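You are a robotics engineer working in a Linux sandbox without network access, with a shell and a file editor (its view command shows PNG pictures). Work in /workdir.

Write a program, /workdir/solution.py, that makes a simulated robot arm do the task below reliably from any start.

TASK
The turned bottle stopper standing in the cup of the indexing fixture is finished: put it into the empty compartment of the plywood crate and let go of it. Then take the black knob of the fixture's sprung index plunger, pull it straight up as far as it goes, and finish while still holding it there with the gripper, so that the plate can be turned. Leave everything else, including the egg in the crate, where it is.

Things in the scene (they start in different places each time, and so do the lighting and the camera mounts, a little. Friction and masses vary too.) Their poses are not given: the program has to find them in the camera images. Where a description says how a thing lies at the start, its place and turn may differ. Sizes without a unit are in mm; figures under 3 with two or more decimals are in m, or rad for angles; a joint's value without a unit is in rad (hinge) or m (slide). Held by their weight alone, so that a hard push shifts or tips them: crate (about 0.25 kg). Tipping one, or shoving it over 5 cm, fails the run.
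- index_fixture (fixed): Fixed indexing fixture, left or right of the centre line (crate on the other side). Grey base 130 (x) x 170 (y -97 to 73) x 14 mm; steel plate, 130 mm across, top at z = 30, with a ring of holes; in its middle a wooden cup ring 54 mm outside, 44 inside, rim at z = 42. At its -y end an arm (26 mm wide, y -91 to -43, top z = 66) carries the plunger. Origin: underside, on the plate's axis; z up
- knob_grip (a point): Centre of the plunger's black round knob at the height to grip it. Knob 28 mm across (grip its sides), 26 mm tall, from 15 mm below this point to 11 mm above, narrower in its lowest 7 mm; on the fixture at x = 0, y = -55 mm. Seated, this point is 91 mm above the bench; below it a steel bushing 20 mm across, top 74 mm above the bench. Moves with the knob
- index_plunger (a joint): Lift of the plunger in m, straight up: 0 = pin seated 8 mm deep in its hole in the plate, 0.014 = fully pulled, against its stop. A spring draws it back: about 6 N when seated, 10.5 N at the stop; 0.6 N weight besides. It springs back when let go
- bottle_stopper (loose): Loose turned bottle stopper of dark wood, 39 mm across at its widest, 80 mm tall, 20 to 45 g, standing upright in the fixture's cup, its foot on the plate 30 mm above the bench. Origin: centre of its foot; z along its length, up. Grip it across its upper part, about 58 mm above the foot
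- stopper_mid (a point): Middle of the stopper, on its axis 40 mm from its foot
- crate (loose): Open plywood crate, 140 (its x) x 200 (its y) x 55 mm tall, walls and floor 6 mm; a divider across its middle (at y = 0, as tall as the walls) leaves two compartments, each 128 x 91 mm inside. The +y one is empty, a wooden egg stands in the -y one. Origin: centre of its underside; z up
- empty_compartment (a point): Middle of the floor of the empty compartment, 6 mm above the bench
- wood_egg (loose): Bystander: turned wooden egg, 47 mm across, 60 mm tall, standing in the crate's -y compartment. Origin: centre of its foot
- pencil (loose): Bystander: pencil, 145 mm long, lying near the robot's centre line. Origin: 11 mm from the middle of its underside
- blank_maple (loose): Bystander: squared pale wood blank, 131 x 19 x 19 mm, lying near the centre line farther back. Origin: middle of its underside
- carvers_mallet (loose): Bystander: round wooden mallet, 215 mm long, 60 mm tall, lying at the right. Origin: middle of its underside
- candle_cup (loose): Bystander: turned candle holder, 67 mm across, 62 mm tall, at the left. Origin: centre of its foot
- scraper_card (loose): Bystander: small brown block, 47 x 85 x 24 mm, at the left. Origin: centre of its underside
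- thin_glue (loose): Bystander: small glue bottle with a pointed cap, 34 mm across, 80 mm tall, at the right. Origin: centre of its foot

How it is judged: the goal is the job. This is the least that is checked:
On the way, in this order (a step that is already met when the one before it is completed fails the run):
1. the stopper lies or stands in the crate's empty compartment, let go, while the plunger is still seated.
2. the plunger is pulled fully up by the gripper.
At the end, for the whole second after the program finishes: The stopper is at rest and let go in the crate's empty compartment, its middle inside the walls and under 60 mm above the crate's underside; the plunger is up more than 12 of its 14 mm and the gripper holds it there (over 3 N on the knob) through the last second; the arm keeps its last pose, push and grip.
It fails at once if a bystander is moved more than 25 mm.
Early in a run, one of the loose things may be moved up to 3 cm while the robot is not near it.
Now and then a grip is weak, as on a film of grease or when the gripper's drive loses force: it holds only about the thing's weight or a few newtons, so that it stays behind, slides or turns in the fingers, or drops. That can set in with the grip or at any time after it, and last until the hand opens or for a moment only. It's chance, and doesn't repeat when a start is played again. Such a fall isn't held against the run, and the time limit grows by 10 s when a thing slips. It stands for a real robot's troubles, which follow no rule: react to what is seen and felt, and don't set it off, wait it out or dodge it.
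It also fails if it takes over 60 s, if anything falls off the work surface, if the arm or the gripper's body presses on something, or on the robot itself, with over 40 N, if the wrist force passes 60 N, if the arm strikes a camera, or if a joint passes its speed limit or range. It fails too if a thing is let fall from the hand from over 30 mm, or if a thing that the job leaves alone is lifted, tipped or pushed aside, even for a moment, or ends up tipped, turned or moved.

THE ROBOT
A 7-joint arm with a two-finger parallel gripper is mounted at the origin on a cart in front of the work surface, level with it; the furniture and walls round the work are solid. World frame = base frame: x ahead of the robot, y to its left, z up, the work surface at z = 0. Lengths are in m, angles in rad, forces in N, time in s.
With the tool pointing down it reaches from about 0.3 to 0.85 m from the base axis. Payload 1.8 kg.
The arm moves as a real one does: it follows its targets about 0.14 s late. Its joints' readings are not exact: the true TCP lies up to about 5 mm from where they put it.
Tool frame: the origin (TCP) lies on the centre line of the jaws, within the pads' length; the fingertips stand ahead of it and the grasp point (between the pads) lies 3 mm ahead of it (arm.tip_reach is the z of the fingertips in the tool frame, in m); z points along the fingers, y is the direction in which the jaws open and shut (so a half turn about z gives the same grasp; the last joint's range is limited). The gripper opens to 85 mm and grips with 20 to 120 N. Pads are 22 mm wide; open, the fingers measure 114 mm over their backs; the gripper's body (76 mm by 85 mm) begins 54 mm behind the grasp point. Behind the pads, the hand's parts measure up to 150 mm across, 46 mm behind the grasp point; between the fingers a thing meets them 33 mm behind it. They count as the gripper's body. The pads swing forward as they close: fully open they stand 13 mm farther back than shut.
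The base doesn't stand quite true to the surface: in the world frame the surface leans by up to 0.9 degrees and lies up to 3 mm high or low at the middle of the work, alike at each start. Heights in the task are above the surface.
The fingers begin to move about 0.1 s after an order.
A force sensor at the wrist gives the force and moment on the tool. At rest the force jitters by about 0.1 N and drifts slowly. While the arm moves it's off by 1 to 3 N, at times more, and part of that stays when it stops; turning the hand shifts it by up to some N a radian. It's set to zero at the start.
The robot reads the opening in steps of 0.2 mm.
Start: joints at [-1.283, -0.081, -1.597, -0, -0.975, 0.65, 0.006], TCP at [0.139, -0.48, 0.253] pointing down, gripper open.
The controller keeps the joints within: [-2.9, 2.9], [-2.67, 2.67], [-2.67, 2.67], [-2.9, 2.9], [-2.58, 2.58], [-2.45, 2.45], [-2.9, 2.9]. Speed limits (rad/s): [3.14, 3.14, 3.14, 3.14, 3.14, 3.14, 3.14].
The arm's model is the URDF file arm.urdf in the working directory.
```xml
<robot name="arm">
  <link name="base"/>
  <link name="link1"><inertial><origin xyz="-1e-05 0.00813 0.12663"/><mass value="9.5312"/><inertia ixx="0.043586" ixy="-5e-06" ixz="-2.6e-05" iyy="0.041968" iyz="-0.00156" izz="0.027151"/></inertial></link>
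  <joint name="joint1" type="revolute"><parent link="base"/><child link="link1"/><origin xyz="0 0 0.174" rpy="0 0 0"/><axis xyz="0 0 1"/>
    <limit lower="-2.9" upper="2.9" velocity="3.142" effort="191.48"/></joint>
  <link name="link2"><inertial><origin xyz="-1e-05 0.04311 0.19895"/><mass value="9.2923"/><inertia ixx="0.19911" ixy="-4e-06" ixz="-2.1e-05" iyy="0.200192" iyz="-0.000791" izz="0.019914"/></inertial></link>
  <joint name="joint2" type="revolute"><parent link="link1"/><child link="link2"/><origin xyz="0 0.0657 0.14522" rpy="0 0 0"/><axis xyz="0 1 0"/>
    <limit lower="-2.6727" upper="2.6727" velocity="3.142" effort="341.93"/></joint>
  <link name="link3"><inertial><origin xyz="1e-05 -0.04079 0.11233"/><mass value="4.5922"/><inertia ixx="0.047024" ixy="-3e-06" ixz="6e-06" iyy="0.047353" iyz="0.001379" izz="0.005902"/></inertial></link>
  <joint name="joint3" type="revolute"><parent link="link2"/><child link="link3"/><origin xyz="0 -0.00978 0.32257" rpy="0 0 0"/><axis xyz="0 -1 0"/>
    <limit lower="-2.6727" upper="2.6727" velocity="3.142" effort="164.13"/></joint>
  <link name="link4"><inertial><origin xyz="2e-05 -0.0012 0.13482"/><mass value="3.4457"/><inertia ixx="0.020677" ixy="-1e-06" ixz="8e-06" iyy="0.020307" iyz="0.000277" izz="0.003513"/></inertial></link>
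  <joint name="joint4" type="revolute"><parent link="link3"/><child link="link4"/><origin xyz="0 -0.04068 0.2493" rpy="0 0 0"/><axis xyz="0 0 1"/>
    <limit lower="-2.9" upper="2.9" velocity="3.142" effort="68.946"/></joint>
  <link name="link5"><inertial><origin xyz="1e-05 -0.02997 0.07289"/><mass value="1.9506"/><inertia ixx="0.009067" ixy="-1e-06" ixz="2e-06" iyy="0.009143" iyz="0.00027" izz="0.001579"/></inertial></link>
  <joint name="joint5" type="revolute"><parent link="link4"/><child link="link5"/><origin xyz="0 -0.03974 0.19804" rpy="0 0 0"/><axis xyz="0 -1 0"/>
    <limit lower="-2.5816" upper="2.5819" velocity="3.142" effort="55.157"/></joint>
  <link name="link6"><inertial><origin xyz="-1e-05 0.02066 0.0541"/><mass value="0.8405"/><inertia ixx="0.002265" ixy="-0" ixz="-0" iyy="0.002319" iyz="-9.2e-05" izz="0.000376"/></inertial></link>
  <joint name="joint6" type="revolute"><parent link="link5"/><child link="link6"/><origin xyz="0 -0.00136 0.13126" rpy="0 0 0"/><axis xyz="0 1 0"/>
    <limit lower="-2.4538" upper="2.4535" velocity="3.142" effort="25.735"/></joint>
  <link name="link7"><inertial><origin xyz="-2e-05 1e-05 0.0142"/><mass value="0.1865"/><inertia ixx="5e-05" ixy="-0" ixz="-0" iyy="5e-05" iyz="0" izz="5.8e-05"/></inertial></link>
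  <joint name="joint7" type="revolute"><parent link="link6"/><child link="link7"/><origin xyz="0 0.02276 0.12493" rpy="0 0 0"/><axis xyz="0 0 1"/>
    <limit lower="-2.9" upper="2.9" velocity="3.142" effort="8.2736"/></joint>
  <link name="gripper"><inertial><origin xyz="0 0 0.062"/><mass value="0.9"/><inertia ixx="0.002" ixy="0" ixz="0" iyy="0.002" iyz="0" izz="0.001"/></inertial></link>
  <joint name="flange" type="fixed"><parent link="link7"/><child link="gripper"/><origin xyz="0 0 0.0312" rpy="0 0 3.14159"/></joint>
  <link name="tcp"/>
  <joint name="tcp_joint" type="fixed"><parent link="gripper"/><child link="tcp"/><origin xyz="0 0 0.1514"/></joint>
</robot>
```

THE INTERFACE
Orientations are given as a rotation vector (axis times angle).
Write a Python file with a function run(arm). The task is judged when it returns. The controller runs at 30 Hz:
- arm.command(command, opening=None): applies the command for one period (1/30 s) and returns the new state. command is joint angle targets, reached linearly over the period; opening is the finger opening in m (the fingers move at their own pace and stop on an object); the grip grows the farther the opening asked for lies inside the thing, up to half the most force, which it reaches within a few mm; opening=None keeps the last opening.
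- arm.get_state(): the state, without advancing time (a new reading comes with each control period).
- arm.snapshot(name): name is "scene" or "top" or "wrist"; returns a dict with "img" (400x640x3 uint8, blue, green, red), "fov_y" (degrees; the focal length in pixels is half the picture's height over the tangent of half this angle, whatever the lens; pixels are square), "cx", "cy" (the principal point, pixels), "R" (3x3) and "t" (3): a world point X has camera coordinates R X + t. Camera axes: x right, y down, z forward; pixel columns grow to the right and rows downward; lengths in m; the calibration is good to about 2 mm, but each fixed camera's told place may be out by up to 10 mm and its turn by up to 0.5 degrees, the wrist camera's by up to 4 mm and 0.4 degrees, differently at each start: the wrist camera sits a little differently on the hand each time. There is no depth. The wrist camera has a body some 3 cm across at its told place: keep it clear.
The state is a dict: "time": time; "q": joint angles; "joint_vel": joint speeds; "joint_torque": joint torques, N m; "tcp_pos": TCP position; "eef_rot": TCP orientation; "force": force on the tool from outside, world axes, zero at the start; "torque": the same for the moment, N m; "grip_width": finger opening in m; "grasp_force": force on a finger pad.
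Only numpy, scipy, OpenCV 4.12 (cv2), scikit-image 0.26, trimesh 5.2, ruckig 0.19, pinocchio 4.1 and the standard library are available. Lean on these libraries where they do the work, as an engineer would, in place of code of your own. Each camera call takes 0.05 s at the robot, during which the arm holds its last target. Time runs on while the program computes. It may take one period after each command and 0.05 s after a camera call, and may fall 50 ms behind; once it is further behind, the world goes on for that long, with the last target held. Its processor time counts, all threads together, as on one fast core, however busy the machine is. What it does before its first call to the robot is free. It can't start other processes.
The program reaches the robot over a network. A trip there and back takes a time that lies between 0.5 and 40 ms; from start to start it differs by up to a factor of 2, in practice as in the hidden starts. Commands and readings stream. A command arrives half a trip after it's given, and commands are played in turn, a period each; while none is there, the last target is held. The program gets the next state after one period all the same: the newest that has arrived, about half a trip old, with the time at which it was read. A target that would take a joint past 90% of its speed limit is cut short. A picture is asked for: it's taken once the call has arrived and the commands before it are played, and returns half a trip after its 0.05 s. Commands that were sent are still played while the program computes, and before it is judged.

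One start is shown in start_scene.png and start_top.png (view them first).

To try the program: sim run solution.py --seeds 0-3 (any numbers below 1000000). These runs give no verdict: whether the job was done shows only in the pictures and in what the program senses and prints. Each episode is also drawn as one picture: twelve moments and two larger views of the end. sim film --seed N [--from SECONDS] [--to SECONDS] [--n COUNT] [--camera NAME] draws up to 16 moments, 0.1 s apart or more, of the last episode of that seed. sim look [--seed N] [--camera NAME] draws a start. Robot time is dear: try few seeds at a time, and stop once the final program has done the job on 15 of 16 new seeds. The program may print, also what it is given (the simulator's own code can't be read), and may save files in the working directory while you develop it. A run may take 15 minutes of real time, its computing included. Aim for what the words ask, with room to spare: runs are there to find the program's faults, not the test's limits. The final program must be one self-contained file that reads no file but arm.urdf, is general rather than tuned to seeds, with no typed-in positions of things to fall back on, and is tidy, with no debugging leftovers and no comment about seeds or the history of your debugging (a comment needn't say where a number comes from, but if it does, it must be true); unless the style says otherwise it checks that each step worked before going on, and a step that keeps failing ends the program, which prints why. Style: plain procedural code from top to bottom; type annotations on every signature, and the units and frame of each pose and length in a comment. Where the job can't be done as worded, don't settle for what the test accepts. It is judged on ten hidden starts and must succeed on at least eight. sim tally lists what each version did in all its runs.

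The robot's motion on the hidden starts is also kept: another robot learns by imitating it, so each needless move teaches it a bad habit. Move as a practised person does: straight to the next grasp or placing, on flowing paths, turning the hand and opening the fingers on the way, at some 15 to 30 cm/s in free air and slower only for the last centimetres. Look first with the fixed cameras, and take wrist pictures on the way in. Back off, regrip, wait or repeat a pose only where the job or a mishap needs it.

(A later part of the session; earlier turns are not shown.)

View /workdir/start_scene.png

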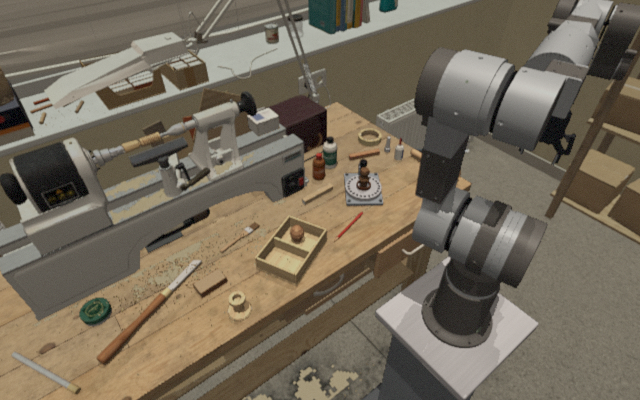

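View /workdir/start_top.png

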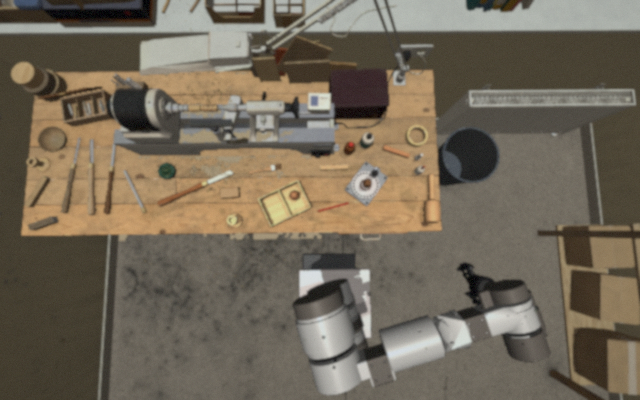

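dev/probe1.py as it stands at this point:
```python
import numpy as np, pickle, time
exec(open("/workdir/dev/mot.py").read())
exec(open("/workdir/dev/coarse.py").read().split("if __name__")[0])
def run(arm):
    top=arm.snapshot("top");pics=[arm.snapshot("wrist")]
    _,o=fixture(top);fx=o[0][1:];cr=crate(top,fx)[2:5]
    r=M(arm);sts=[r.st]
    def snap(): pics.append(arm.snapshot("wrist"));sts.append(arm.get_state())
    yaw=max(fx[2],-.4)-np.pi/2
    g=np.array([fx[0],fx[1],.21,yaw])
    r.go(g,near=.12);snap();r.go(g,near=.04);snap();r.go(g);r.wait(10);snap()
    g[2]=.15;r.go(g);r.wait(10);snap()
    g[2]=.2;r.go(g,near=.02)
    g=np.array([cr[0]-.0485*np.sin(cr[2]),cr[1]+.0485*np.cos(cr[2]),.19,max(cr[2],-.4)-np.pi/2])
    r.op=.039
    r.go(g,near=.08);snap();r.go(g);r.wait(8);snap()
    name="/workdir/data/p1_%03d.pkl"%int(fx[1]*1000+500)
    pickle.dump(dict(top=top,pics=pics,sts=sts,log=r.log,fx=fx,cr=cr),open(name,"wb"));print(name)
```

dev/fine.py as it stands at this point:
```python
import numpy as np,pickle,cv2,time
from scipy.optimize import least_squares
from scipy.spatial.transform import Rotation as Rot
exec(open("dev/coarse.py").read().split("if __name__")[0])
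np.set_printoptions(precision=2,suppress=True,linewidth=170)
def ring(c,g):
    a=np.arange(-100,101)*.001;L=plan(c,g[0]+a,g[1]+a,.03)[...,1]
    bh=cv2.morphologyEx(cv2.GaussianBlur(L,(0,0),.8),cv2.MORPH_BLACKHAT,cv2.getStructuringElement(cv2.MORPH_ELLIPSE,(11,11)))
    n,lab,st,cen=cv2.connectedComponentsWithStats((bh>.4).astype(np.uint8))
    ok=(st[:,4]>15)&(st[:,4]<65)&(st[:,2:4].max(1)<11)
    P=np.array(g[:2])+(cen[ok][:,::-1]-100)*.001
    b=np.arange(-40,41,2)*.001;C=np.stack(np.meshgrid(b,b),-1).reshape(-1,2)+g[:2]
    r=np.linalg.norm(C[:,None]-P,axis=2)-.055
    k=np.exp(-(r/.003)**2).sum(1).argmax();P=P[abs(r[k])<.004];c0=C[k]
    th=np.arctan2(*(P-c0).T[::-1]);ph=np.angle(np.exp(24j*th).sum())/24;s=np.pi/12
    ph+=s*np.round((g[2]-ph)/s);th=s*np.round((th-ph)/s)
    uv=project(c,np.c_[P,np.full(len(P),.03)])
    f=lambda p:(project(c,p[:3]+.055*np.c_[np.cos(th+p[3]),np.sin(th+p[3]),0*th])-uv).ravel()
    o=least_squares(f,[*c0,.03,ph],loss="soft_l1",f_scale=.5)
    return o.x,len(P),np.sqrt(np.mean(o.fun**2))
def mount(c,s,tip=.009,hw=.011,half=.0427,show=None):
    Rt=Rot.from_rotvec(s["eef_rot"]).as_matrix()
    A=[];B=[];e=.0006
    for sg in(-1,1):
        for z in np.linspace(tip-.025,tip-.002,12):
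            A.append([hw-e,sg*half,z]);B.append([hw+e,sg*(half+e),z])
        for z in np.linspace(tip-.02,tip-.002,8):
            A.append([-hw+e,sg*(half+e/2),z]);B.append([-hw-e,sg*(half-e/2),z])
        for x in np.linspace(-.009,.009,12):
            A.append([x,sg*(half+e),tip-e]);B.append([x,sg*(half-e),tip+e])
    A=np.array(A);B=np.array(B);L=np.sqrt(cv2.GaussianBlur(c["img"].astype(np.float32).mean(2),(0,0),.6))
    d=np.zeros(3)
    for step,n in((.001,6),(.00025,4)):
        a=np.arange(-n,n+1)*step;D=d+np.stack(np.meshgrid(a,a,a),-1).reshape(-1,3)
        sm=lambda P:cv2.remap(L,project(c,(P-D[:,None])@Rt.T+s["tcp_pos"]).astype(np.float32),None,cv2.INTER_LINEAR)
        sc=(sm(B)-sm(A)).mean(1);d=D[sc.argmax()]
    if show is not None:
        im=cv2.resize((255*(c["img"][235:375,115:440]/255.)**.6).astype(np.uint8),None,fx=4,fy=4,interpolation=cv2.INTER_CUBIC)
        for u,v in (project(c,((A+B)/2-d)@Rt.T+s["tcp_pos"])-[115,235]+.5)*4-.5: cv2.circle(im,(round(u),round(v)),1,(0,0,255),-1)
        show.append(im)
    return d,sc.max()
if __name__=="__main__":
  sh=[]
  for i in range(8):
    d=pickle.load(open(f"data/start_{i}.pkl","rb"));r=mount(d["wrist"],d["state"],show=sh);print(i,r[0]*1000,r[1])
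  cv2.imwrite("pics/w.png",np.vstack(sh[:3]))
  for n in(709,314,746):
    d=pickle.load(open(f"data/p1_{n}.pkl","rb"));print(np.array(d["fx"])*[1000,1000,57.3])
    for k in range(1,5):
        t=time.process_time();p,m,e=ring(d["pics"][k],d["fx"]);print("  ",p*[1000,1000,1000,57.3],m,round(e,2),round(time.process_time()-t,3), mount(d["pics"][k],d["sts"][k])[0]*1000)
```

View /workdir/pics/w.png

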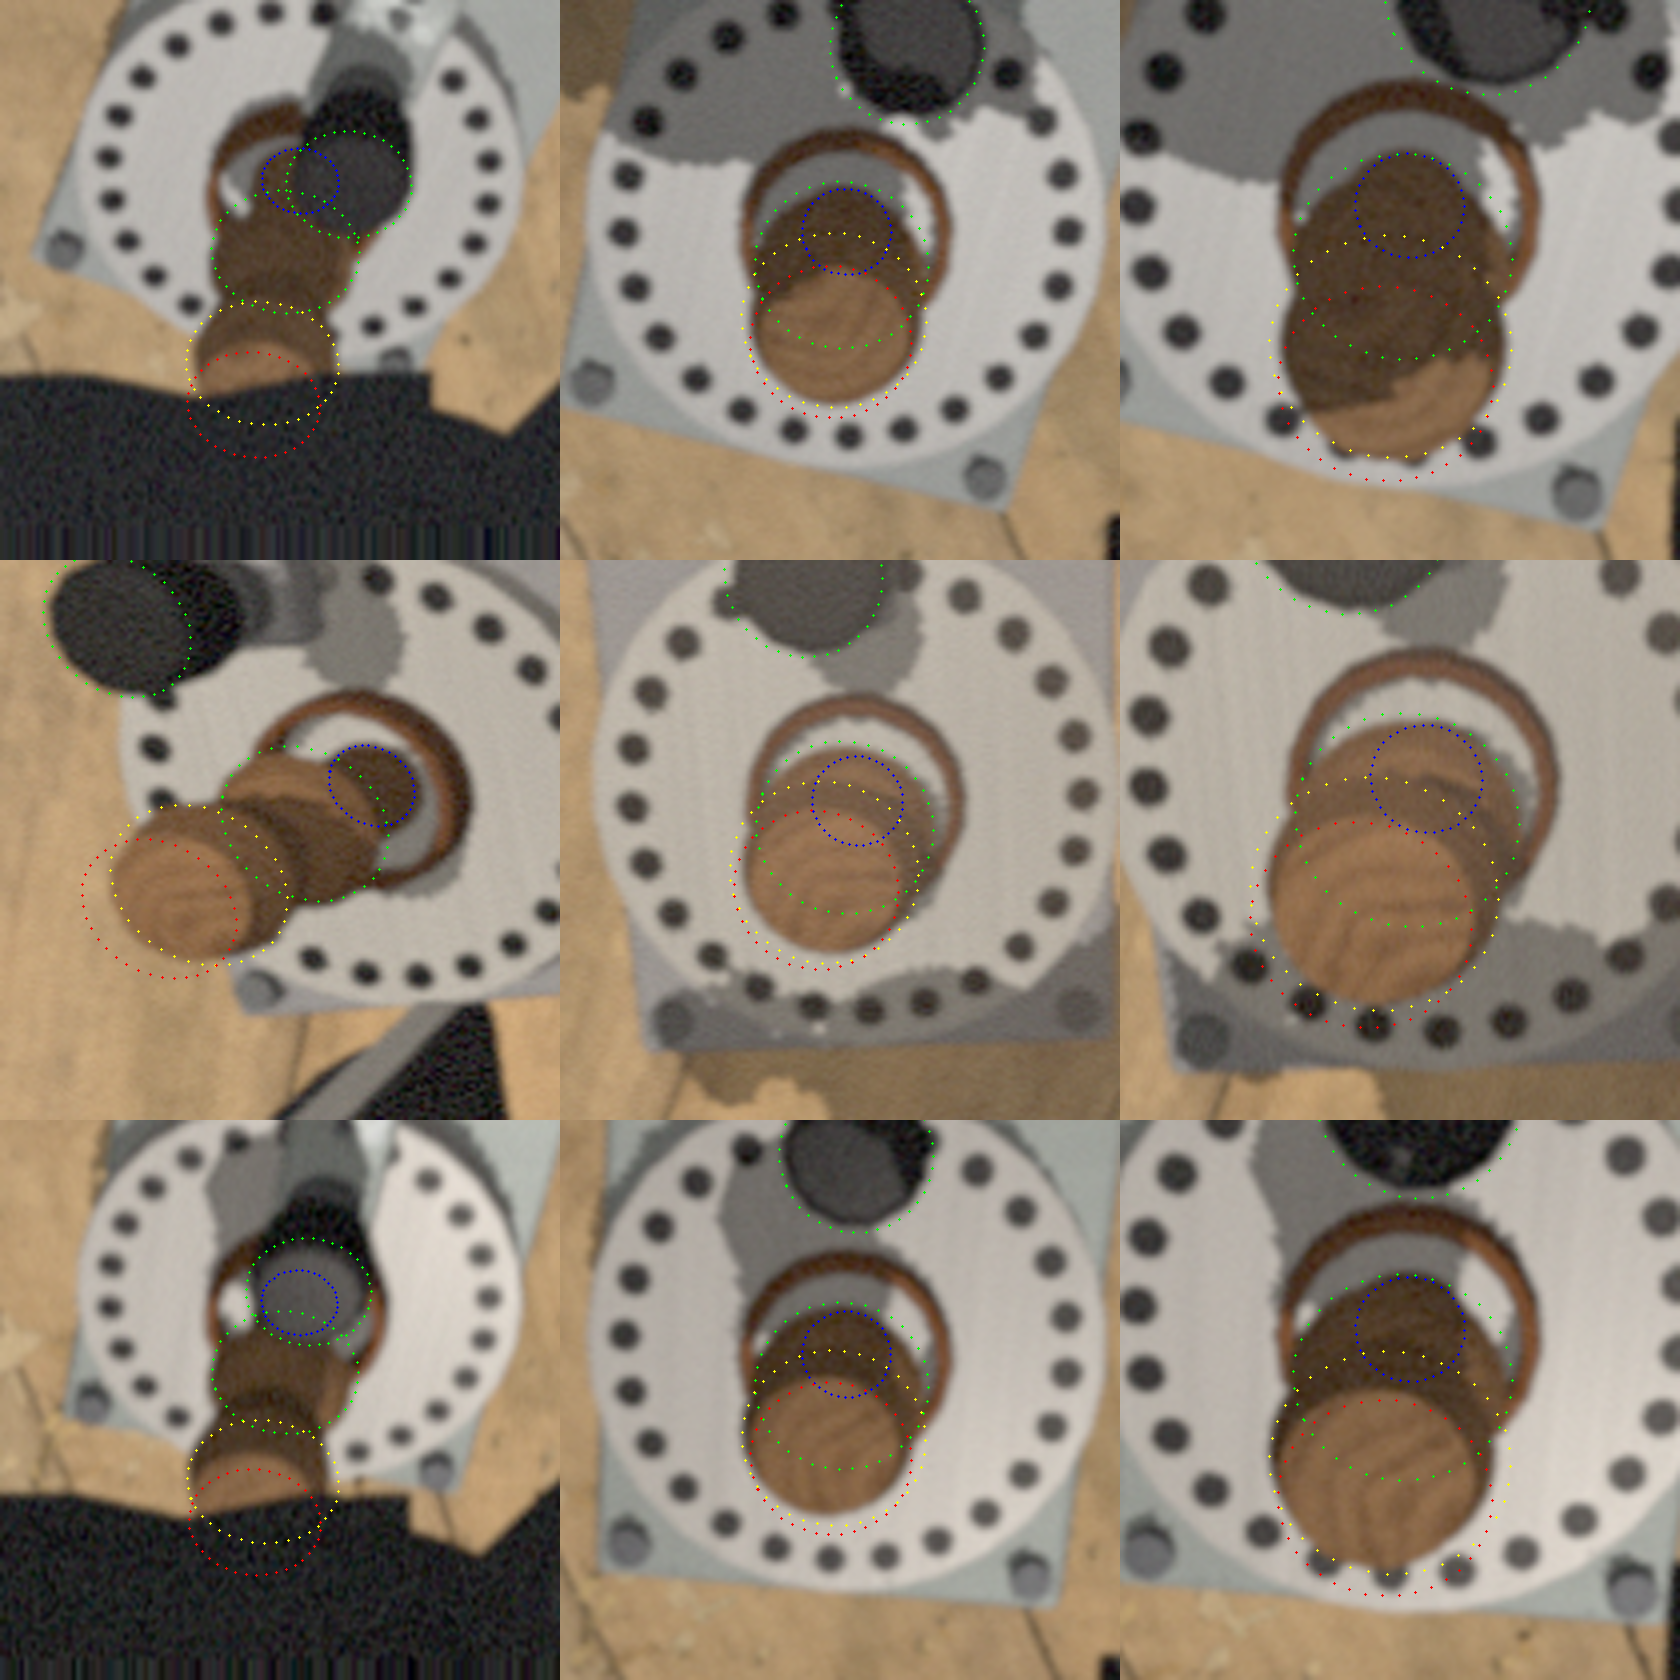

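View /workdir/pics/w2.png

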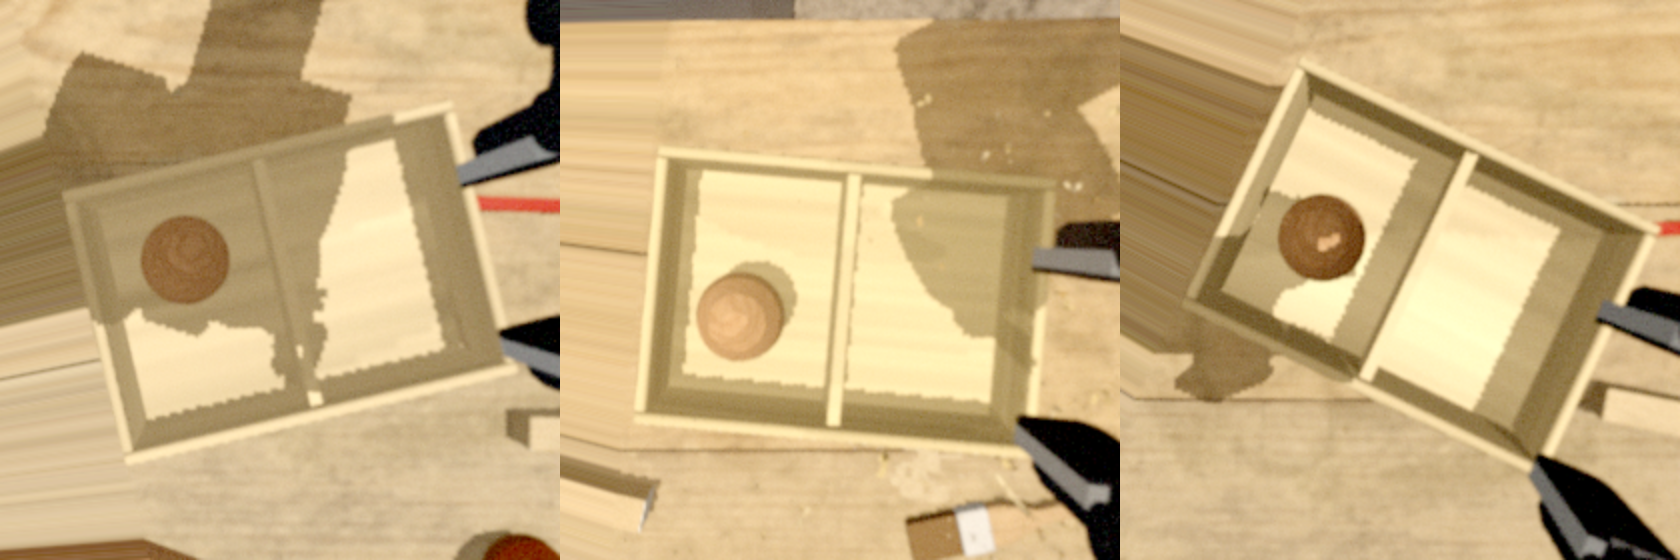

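```bash
cd /workdir; cat > dev/probe2.py <<'E'
import numpy as np, pickle, time
exec(open("/workdir/dev/mot.py").read())
exec(open("/workdir/dev/fine.py").read().split('\nif __name__=="__main__":\n  sh')[0].replace('"dev/','"/workdir/dev/'))
def run(arm):
    top=arm.snapshot("top");w=arm.snapshot("wrist");pics=[w]
    dm,_=mount(w,arm.get_state())
    _,o=fixture(top);fx=o[0][1:];cr=crate(top,fx)[2:5]
    r=M(arm);sts=[r.st];marks={}
    def snap():
        c=arm.snapshot("wrist");s=arm.get_state();c["t"]=c["t"]-c["R"]@Rot.from_rotvec(s["eef_rot"]).apply(dm);pics.append(c);sts.append(s);return c
    yaw=max(fx[2],-.4)-np.pi/2
    g=np.array([fx[0],fx[1],.18,yaw])
    r.go(g,near=.01);r.op=.06;p,_,_=ring(snap(),fx);print(dm,p)
    g[:3]=p[:3]+[0,0,.061];r.go(g,.15);r.wait(4);marks["grip"]=len(r.log);r.op=0;r.wait(16);snap()
    g[2]=.187;r.go(g,near=.02)
    c=np.array(cr[:2])+p[:2]-fx[:2]
    g=np.array([c[0]-.0485*np.sin(cr[2]),c[1]+.0485*np.cos(cr[2]),.187,max(cr[2],-.4)-np.pi/2])
    r.go(g,near=.02);snap();r.go(g)
    g[2]=p[2]-.024+.061+.012;r.go(g,.15);marks["down"]=len(r.log);r.wait(3);f0=r.st["force"][2];g[2]-=.02
    while not r.step(g,.015) and r.st["force"][2]-f0<4:pass
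    g=r.p;r.i.current_velocity=[0]*4;r.i.current_acceleration=[0]*4;r.wait(8);r.op=.055;r.wait(10)
    g[2]=.16;r.go(g,near=.01);snap()
    g[:2]=p[:2]+.055*np.array([np.sin(p[3]),-np.cos(p[3])]);r.go(g,near=.01)
    p,n,_=ring(snap(),p[[0,1,3]]);print(p,n)
    g[:3]=p[:3]+[.055*np.sin(p[3]),-.055*np.cos(p[3]),.065];r.go(g,.15);r.wait(6);marks["knob"]=len(r.log);f0=r.st["force"][2];r.op=0;r.wait(18);snap()
    g[2]+=.022
    while not r.step(g,.008) and f0-r.st["force"][2]<16:pass
    r.i.current_velocity=[0]*4;r.i.current_acceleration=[0]*4;r.wait(25);snap()
    name="/workdir/data/p2_%03d.pkl"%int(fx[1]*1000+500)
    pickle.dump(dict(top=top,pics=pics,sts=sts,log=r.log,fx=fx,cr=cr,marks=marks),open(name,"wb"));print(name)
E
sim run dev/probe2.py --seeds 3,5 || sim run dev/probe2.py --seeds 3-4
```

```text
seed 3: ran (16.89 s, 0.2 s of it while the program computed)
  peaks (forces smoothed over 0.04 s; joint_speed as a share of its limit): {'wrist_N': 27.33, 'joint_speed': 0.29}
  printed:
    [-0. -0.  0.] [0.44 0.13 0.03 0.25]
    [0.44 0.13 0.03 0.24] 13
    /workdir/data/p2_615.pkl
seed 5: ran (17.79 s, 0.19 s of it while the program computed)
  peaks (forces smoothed over 0.04 s; joint_speed as a share of its limit): {'wrist_N': 27.0, 'joint_speed': 0.34}
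  printed:
    [-0. -0.  0.] [ 0.44 -0.27  0.03 -0.2 ]
    [ 0.44 -0.27  0.03 -0.2 ] 19
    /workdir/data/p2_231.pkl
seed 3 drawn, picture: /workdir/pics/film_13_3.png
seed 5 drawn, picture: /workdir/pics/film_13_5.png
2 run
```

```bash
cd /workdir; cat > dev/v4.py <<'E'
import numpy as np,pickle,cv2
np.set_printoptions(precision=1,suppress=True,linewidth=170)
R=[]
for n in(615,231):
    d=pickle.load(open(f"data/p2_{n}.pkl","rb"));R.append(np.vstack([p["img"] for p in d["pics"][1:7]]))
    for k,(m,L) in enumerate(zip(d["marks"].values(),(30,66,115))):
        print("--",n,k)
        for p,q,s in d["log"][m-2:m+L:2 if k<2 else 3]: print(round(s["time"],2),p[2:3]*1000,(s["tcp_pos"]-p[:3])*1000,s["force"],round(s["grip_width"]*1000,1),round(s["grasp_force"],1))
cv2.imwrite("pics/w.png",np.hstack(R))
E
python3 dev/v4.py
```

View /workdir/pics/w.png

```text
-- 615 0
3.96 [92.1] [-0.2 -0.3  0.7] [ 0.2  0.2 -0.4] 60.0 0.0
4.03 [92.1] [ 0.5 -0.1  0.8] [ 0.4 -0.2 -0.1] 60.0 0.0
4.09 [92.1] [0.6 0.  0.7] [ 0.1  0.1 -0. ] 60.0 0.0
4.16 [92.1] [0.5 0.  0.7] [ 0.  -0.2 -0.3] 55.4 0.0
4.22 [92.1] [0.6 0.1 0.8] [ 0.1  0.1 -0.2] 45.6 0.0
4.29 [92.1] [0.4 0.  0.9] [-1.9 -0.3 16.9] 35.9 33.5
4.36 [92.1] [2.1 0.5 1.4] [1.4 0.2 0.3] 34.8 59.5
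4.42 [92.1] [1.8 0.4 1.2] [-0.1  0.   5.3] 34.8 60.4
4.49 [92.1] [1.8 0.3 1.2] [-0.1 -0.3  5.1] 34.8 60.2
4.64 [92.2] [1.8 0.3 1.2] [-0.4 -0.3  6.8] 34.8 60.4
4.71 [93.] [1.8 0.4 0.4] [-0.2 -0.1  6.7] 34.8 60.4
4.78 [96.] [ 1.8  0.3 -2.7] [-0.3 -0.2  6.8] 34.8 60.4
4.84 [102.4] [ 1.8  0.4 -9.1] [-0.2 -0.2  6.8] 34.8 60.4
4.91 [112.3] [  1.8   0.3 -19. ] [0.4 0.1 4.1] 34.8 60.2
4.97 [125.2] [ -2.3  -0.8 -31. ] [-0.5  0.1 -2.3] 34.8 59.6
5.04 [139.5] [ -6.2  -1.9 -38.2] [-1.2 -0.5 -2.7] 34.8 59.6
-- 615 1
7.53 [80.2] [-1.1 -0.   5.7] [ 0.5 -0.2 -1.6] 34.8 59.6
7.59 [80.1] [-1.2 -0.   1.9] [-0.1 -0.3 -1.2] 34.8 59.6
7.66 [80.1] [-0.5 -0.1  0.7] [ 0.  -0.3 -0.8] 34.8 59.6
7.72 [79.9] [ 0.4 -0.2  1. ] [ 0.2 -0.4 -0.4] 34.8 59.6
7.79 [79.] [ 0.8 -0.2  2.1] [ 0.1 -0.1 -0.6] 34.8 59.6
7.86 [78.] [ 0.8 -0.3  2.8] [-0.1 -0.2 -0.3] 34.8 59.6
7.92 [77.] [ 0.9 -0.2  3.1] [ 0.1 -0.3 -0.1] 34.8 59.6
7.99 [76.] [ 0.4 -0.2  2.8] [-0.2 -0.1 -0.4] 34.8 59.6
8.06 [75.] [ 0.1 -0.2  2.6] [ 0.2 -0.2 -0.4] 34.8 59.6
8.12 [74.] [ 0.1 -0.2  2.5] [ 0.1 -0.4 -0.3] 34.8 59.6
8.19 [73.] [ 0.1 -0.2  2.4] [ 0.  -0.6 -0.6] 34.8 59.6
8.26 [72.] [ 0.  -0.2  2.4] [-0.3  0.  -0.4] 34.8 59.6
8.32 [71.] [ 0.  -0.1  2.4] [ 0.1 -0.3 -0.6] 34.8 59.6
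8.39 [70.] [ 0.  -0.2  2.4] [ 0.  -0.6 -0.3] 34.8 59.6
8.46 [69.] [ 0.  -0.2  2.4] [-0.  -0.2 -0.4] 34.8 59.6
8.53 [68.] [ 0.  -0.2  2.4] [ 0.2 -0.2 -0.6] 34.8 59.6
8.59 [67.] [ 0.  -0.2  2.4] [ 0.2 -0.1  0.1] 34.8 59.7
8.66 [66.] [ 0.1 -0.2  3.3] [-1.4  0.4  8.5] 34.8 60.8
8.72 [66.] [ 0.2 -0.3  3.2] [-2.5  0.3 13. ] 34.8 61.3
8.79 [66.] [ 0.2 -0.3  3.2] [-3.4  0.5 16.9] 34.8 61.8
8.86 [66.] [ 0.3 -0.3  3.2] [-3.8  0.3 18.3] 34.8 61.9
8.93 [66.] [ 0.3 -0.3  3.2] [-4.   0.4 18.5] 34.8 62.0
8.99 [66.] [ 0.3 -0.3  3.2] [-4.   0.6 18.6] 34.8 62.0
9.06 [66.] [ 0.4 -0.3  3.1] [-2.8  0.4  9.6] 35.3 42.5
9.12 [66.] [ 1.  -0.2  0.6] [ 1.  -0.4 -0.9] 44.3 0.0
9.19 [66.] [-0.2 -0.2 -0.4] [-0.6 -0.3 -0.3] 53.9 0.0
9.26 [66.] [ 0.2 -0.2 -0.2] [-0.2 -0.1  0.1] 55.0 0.0
9.32 [66.2] [ 0.1 -0.2 -0.6] [-0.1 -0.3 -0.3] 55.0 0.0
9.39 [67.9] [ 0.  -0.2 -2.3] [-0.4 -0.3 -0.4] 55.0 0.0
9.46 [72.6] [ 0.2 -0.2 -6.8] [-0.1 -0.3 -0.1] 55.0 0.0
9.53 [80.8] [  0.   -0.1 -15.1] [ 0.3 -0.4 -0.4] 55.0 0.0
9.59 [92.3] [ -2.    0.  -25.6] [ 0.3 -0.6 -0.9] 55.0 0.0
9.66 [106.] [ -5.3   0.5 -33.7] [-1.   0.  -1.7] 55.0 0.0
9.72 [120.5] [ -4.1   0.3 -36.5] [-0.2 -0.4 -1.3] 55.0 0.0
-- 615 2
11.79 [96.9] [0.5 0.4 0.9] [ 0.  -0.2 -0.2] 55.0 0.0
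11.89 [96.9] [0.5 0.4 0.7] [ 0.1 -0.1 -0.5] 55.0 0.0
11.99 [96.9] [0.3 0.3 0.5] [ 0.2 -0.1 -0.5] 50.2 0.0
12.09 [96.9] [0.  0.3 0.3] [ 0.1 -0.2 -0.4] 35.5 0.0
12.19 [96.9] [-1.   0.1  0.5] [-3.5 -1.4 15.5] 26.1 62.1
12.29 [96.9] [-1.   0.1  0.6] [-3.7 -1.   8.8] 26.1 61.4
12.39 [96.9] [-1.   0.1  0.6] [-3.8 -0.8  6.4] 26.1 61.1
12.57 [97.1] [-1.   0.1  0.4] [-3.9 -0.8  7. ] 26.1 61.1
12.67 [97.9] [-1.   0.1 -0.4] [-4.  -0.7  6.9] 26.1 61.1
12.77 [98.7] [-1.   0.1 -1.2] [-3.8 -0.7  7. ] 26.1 61.1
12.87 [99.5] [-1.   0.1 -2. ] [-3.9 -0.8  6.9] 26.1 61.1
12.97 [100.3] [-1.   0.1 -2.8] [-4.  -0.7  6.7] 26.1 61.1
13.07 [101.1] [-1.   0.1 -3.6] [-3.6 -0.4  6.3] 26.1 61.1
13.17 [101.9] [-1.   0.1 -4.4] [-3.2 -0.6  6.1] 26.1 61.0
13.27 [102.7] [-1.   0.1 -5.2] [-2.6 -0.5  5.4] 26.1 60.9
13.37 [103.5] [-1.1  0.1 -6. ] [-1.7 -0.3  3. ] 26.1 60.8
13.47 [104.3] [-1.1  0.1 -6.7] [ 1.3 -0.2 -4.6] 26.1 59.9
13.57 [105.1] [-1.2  0.1 -6.3] [ 2.1  0.1 -8. ] 26.1 59.7
13.67 [105.9] [-1.2  0.1 -4.4] [ 1.7  0.5 -8. ] 26.1 59.6
13.77 [106.7] [-1.2  0.1 -3.3] [ 0.6  0.3 -8.6] 26.1 59.5
13.87 [107.5] [-1.2  0.1 -2.6] [ 0.6  0.8 -9.4] 26.1 59.5
13.97 [108.3] [-1.2  0.1 -2.3] [ 0.3  1.1 -9.8] 26.1 59.5
14.07 [109.1] [-1.2  0.1 -2.1] [ -0.5   1.4 -10.1] 26.1 59.5
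14.17 [109.9] [-1.2  0.1 -1.9] [ -0.6   1.6 -10.5] 26.1 59.5
14.27 [110.7] [-1.2  0.  -1.9] [ -1.1   1.7 -10.8] 26.1 59.5
14.37 [111.5] [-1.2  0.  -1.8] [ -1.    1.6 -11.1] 26.1 59.5
14.47 [112.3] [-1.2  0.  -1.8] [ -1.6   1.7 -11.3] 26.1 59.5
14.57 [113.1] [-1.2  0.  -1.8] [ -2.    1.8 -11.8] 26.1 59.6
14.67 [113.9] [-1.2  0.  -2.2] [ -1.5   2.1 -16.6] 26.1 60.0
14.77 [113.9] [-1.2  0.  -2.2] [ -0.9   2.  -20.9] 26.1 60.1
14.87 [113.9] [-1.2  0.  -2.2] [ -0.1   1.9 -24.9] 26.1 60.3
14.97 [113.9] [-1.2  0.  -2.1] [  0.3   2.1 -27.5] 26.1 60.5
15.07 [113.9] [-1.2  0.  -2.1] [  0.4   2.  -27.7] 26.1 60.5
15.17 [113.9] [-1.3  0.  -2.1] [  0.4   2.1 -27.7] 26.1 60.5
15.27 [113.9] [-1.3  0.  -2.1] [  0.4   2.  -27.6] 26.1 60.5
15.37 [113.9] [-1.2  0.  -2.1] [  0.4   1.9 -27.5] 26.1 60.5
15.47 [113.9] [-1.3  0.  -2.1] [  0.4   2.2 -27.6] 26.1 60.5
-- 231 0
2.83 [91.4] [-0.2  0.1  0.5] [ 1.5 -0.1  0. ] 60.0 0.0
2.89 [91.4] [ 0.1 -0.1  0.5] [ 1.5  0.2 -0.1] 60.0 0.0
2.96 [91.4] [ 0.1 -0.1  0.5] [ 1.6  0.4 -0.1] 60.0 0.0
3.02 [91.4] [ 0.2 -0.1  0.5] [ 1.4  0.2 -0. ] 54.1 0.0
3.09 [91.4] [ 0.2 -0.1  0.5] [ 1.3  0.1 -0.2] 44.3 0.0
3.16 [91.4] [ 0.3 -0.2  0.9] [0.6 0.8 7.2] 34.8 54.5
3.23 [91.4] [ 1.3 -0.8  1.1] [ 2.2 -0.4  0.9] 34.6 59.8
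3.29 [91.4] [ 1.1 -0.8  1. ] [ 1.4 -0.2  4.3] 34.6 60.6
3.36 [91.4] [ 1.1 -0.8  1. ] [ 1.  -0.2  5.3] 34.6 60.6
3.5 [91.5] [ 1.1 -0.8  0.9] [ 1.2 -0.3  5.7] 34.6 60.7
3.57 [92.3] [ 1.1 -0.8  0.1] [ 1.1 -0.2  5.8] 34.6 60.7
3.63 [95.3] [ 1.1 -0.8 -2.9] [ 1.  -0.   5.6] 34.6 60.7
3.7 [101.7] [ 1.1 -0.8 -9.3] [ 1.1 -0.1  5.7] 34.6 60.7
3.77 [111.6] [  1.1  -0.8 -19.2] [ 1.9 -0.8  2.6] 34.6 60.3
3.83 [124.5] [ -2.5   1.6 -30.7] [ 1.4 -0.1 -3. ] 34.6 59.9
3.9 [138.9] [ -4.9   3.  -36.6] [ 0.6  1.2 -3. ] 34.6 59.9
-- 231 1
7.27 [79.5] [-1.1 -0.4  5.2] [ 1.5 -0.4 -0.9] 34.6 59.9
7.33 [79.4] [-1.1 -0.4  1.6] [ 0.7  0.2 -0.8] 34.6 59.9
7.4 [79.4] [-0.4 -0.2  0.6] [ 1.3 -0.3 -0.4] 34.6 59.9
7.47 [79.2] [0.5 0.1 1.1] [ 1.3  0.  -0.2] 34.6 59.9
7.53 [78.3] [0.8 0.2 2.1] [ 1.3  0.3 -0.2] 34.6 59.9
7.6 [77.3] [0.7 0.2 2.8] [ 1.1  0.1 -0.5] 34.6 59.9
7.67 [76.3] [0.9 0.2 3.1] [ 1.   0.4 -0.3] 34.6 59.9
7.73 [75.3] [0.5 0.1 2.8] [ 1.2  0.3 -0.5] 34.6 59.9
7.8 [74.3] [0.1 0.  2.5] [ 0.9  0.3 -0.2] 34.6 59.9
7.87 [73.3] [ 0.1 -0.   2.3] [ 1.2  0.  -0.4] 34.6 59.9
7.93 [72.3] [ 0.1 -0.   2.3] [ 1.3  0.1 -0.4] 34.6 59.9
8.0 [71.3] [ 0.1 -0.   2.3] [ 1.4  0.3 -0.5] 34.6 59.9
8.07 [70.3] [ 0.1 -0.   2.3] [ 1.4  0.1 -0.2] 34.6 59.9
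8.13 [69.3] [ 0.  -0.   2.3] [ 1.1  0.5 -0.2] 34.6 59.9
8.2 [68.3] [ 0.1 -0.   2.3] [ 1.   0.2 -0.2] 34.6 59.9
8.27 [67.3] [ 0.  -0.   2.2] [ 1.2  0.3 -0.3] 34.6 59.9
8.33 [66.3] [0.3 0.  3. ] [0.4 0.  7.5] 34.6 60.9
8.4 [66.3] [0.4 0.  3. ] [-0.7 -0.4 10.7] 34.6 61.3
8.47 [66.3] [0.4 0.1 2.9] [-1.5 -0.3 14. ] 34.6 61.7
8.53 [66.3] [0.4 0.1 2.9] [-1.8 -0.5 14.9] 34.6 61.8
8.6 [66.3] [0.4 0.1 2.9] [-1.9 -0.4 14.9] 34.6 61.8
8.67 [66.3] [0.4 0.1 2.9] [-1.7 -0.5 15. ] 34.6 61.8
8.73 [66.3] [0.9 0.2 2.7] [ 1.  -0.5  4.2] 36.1 17.9
8.8 [66.3] [0.8 0.2 0.4] [ 1.7  0.5 -0.3] 45.4 0.0
8.87 [66.3] [-0.1 -0.1 -0.5] [ 1.3  0.  -0.1] 54.3 0.0
8.93 [66.3] [ 0.2  0.  -0.3] [ 1.  -0.   0.2] 55.0 0.0
9.0 [66.5] [ 0.2 -0.  -0.6] [ 1.4  0.  -0.1] 55.0 0.0
9.07 [68.2] [-0.  -0.  -2.4] [ 0.9  0.1 -0.1] 55.0 0.0
9.13 [72.9] [ 0.2 -0.  -6.9] [1.4 0.4 0.1] 55.0 0.0
9.2 [81.1] [  0.1  -0.  -15.2] [ 1.7  0.3 -0.1] 55.0 0.0
9.27 [92.6] [ -2.1  -0.7 -25.7] [ 1.7  0.3 -0.9] 55.0 0.0
9.33 [106.3] [ -5.4  -1.6 -33.4] [ 0.7  0.4 -1.3] 55.0 0.0
9.4 [120.7] [ -3.9  -1.2 -35.5] [ 1.2  0.5 -1.6] 55.0 0.0
9.47 [134.4] [ -0.9  -0.3 -33.2] [ 1.3  0.5 -0.8] 55.0 0.0
-- 231 2
12.74 [95.2] [ 0.5 -0.3  0.9] [1.3 0.3 0.1] 55.0 0.0
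12.84 [95.2] [ 0.5 -0.3  0.7] [ 0.8  0.3 -0.1] 55.0 0.0
12.94 [95.2] [ 0.3 -0.2  0.6] [ 1.1  0.1 -0.1] 49.1 0.0
13.04 [95.2] [ 0.1 -0.1  0.3] [ 1.   0.3 -0.2] 34.2 0.0
13.14 [95.2] [-0.6  0.   0.5] [-1.8  0.5 18.3] 26.3 62.9
13.24 [95.2] [-0.6  0.   0.6] [-1.7  0.7  5.3] 26.3 61.5
13.34 [95.2] [-0.6  0.   0.6] [-1.5  0.5  4.6] 26.3 61.3
13.52 [95.4] [-0.6  0.   0.4] [-1.8  0.8  5.2] 26.3 61.3
13.62 [96.2] [-0.6  0.  -0.4] [-1.9  0.8  5. ] 26.3 61.3
13.72 [97.] [-0.6  0.  -1.2] [-1.8  0.6  5.1] 26.3 61.3
13.82 [97.8] [-0.6  0.  -2. ] [-1.9  0.7  5.1] 26.3 61.3
13.92 [98.6] [-0.6  0.  -2.8] [-1.8  0.8  5.1] 26.3 61.3
14.02 [99.4] [-0.6  0.  -3.6] [-1.7  0.6  5.1] 26.3 61.3
14.12 [100.2] [-0.6  0.  -4.4] [-1.6  0.8  5.1] 26.3 61.3
14.22 [101.] [-0.6  0.  -5.2] [-2.   0.6  5.1] 26.3 61.3
14.32 [101.8] [-0.6  0.  -6. ] [-1.6  0.3  4.7] 26.3 61.3
14.42 [102.6] [-0.7  0.1 -6.8] [ 0.8 -1.5 -1.3] 26.3 60.7
14.52 [103.4] [-0.7  0.1 -7.2] [ 2.7 -2.9 -7.2] 26.3 60.1
14.62 [104.2] [-0.7  0.1 -5.1] [ 2.4 -2.7 -7.5] 26.3 60.0
14.72 [105.] [-0.7  0.1 -3.6] [ 2.1 -2.7 -8.3] 26.3 60.0
14.82 [105.8] [-0.7  0.1 -2.7] [ 1.6 -2.8 -9. ] 26.3 59.9
14.92 [106.6] [-0.7  0.1 -2.3] [ 1.7 -2.5 -9.3] 26.3 59.9
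15.02 [107.4] [-0.7  0.1 -2. ] [ 1.4 -2.2 -9.5] 26.3 59.8
15.12 [108.2] [-0.7  0.1 -1.8] [  1.   -2.2 -10.3] 26.3 59.8
15.22 [109.] [-0.8  0.1 -1.7] [  0.8  -2.3 -10.5] 26.3 59.8
15.32 [109.8] [-0.8  0.1 -1.6] [  1.   -2.1 -11. ] 26.3 59.8
15.42 [110.6] [-0.8  0.1 -1.6] [  1.   -2.1 -11.5] 26.3 59.7
15.52 [111.4] [-0.8  0.1 -1.6] [  0.5  -2.  -11.7] 26.3 59.7
15.62 [111.9] [-0.8  0.1 -2. ] [  1.5  -2.3 -16.6] 26.3 60.1
15.72 [111.9] [-0.8  0.1 -1.9] [  2.2  -3.2 -20.4] 26.1 60.1
15.82 [111.9] [-0.8  0.2 -1.9] [  2.7  -3.8 -23.3] 26.1 60.3
15.92 [111.9] [-0.8  0.2 -1.9] [  2.8  -4.2 -26.2] 26.1 60.4
16.02 [111.9] [-0.8  0.2 -1.9] [  3.2  -4.2 -26.7] 26.1 60.5
16.12 [111.9] [-0.8  0.2 -1.9] [  2.9  -4.2 -26.6] 26.1 60.5
16.22 [111.9] [-0.8  0.2 -1.9] [  3.   -4.2 -26.7] 26.1 60.5
16.32 [111.9] [-0.8  0.2 -1.9] [  2.9  -4.4 -26.7] 26.1 60.5
16.42 [111.9] [-0.8  0.2 -1.9] [  2.8  -4.3 -26.6] 26.1 60.5
```

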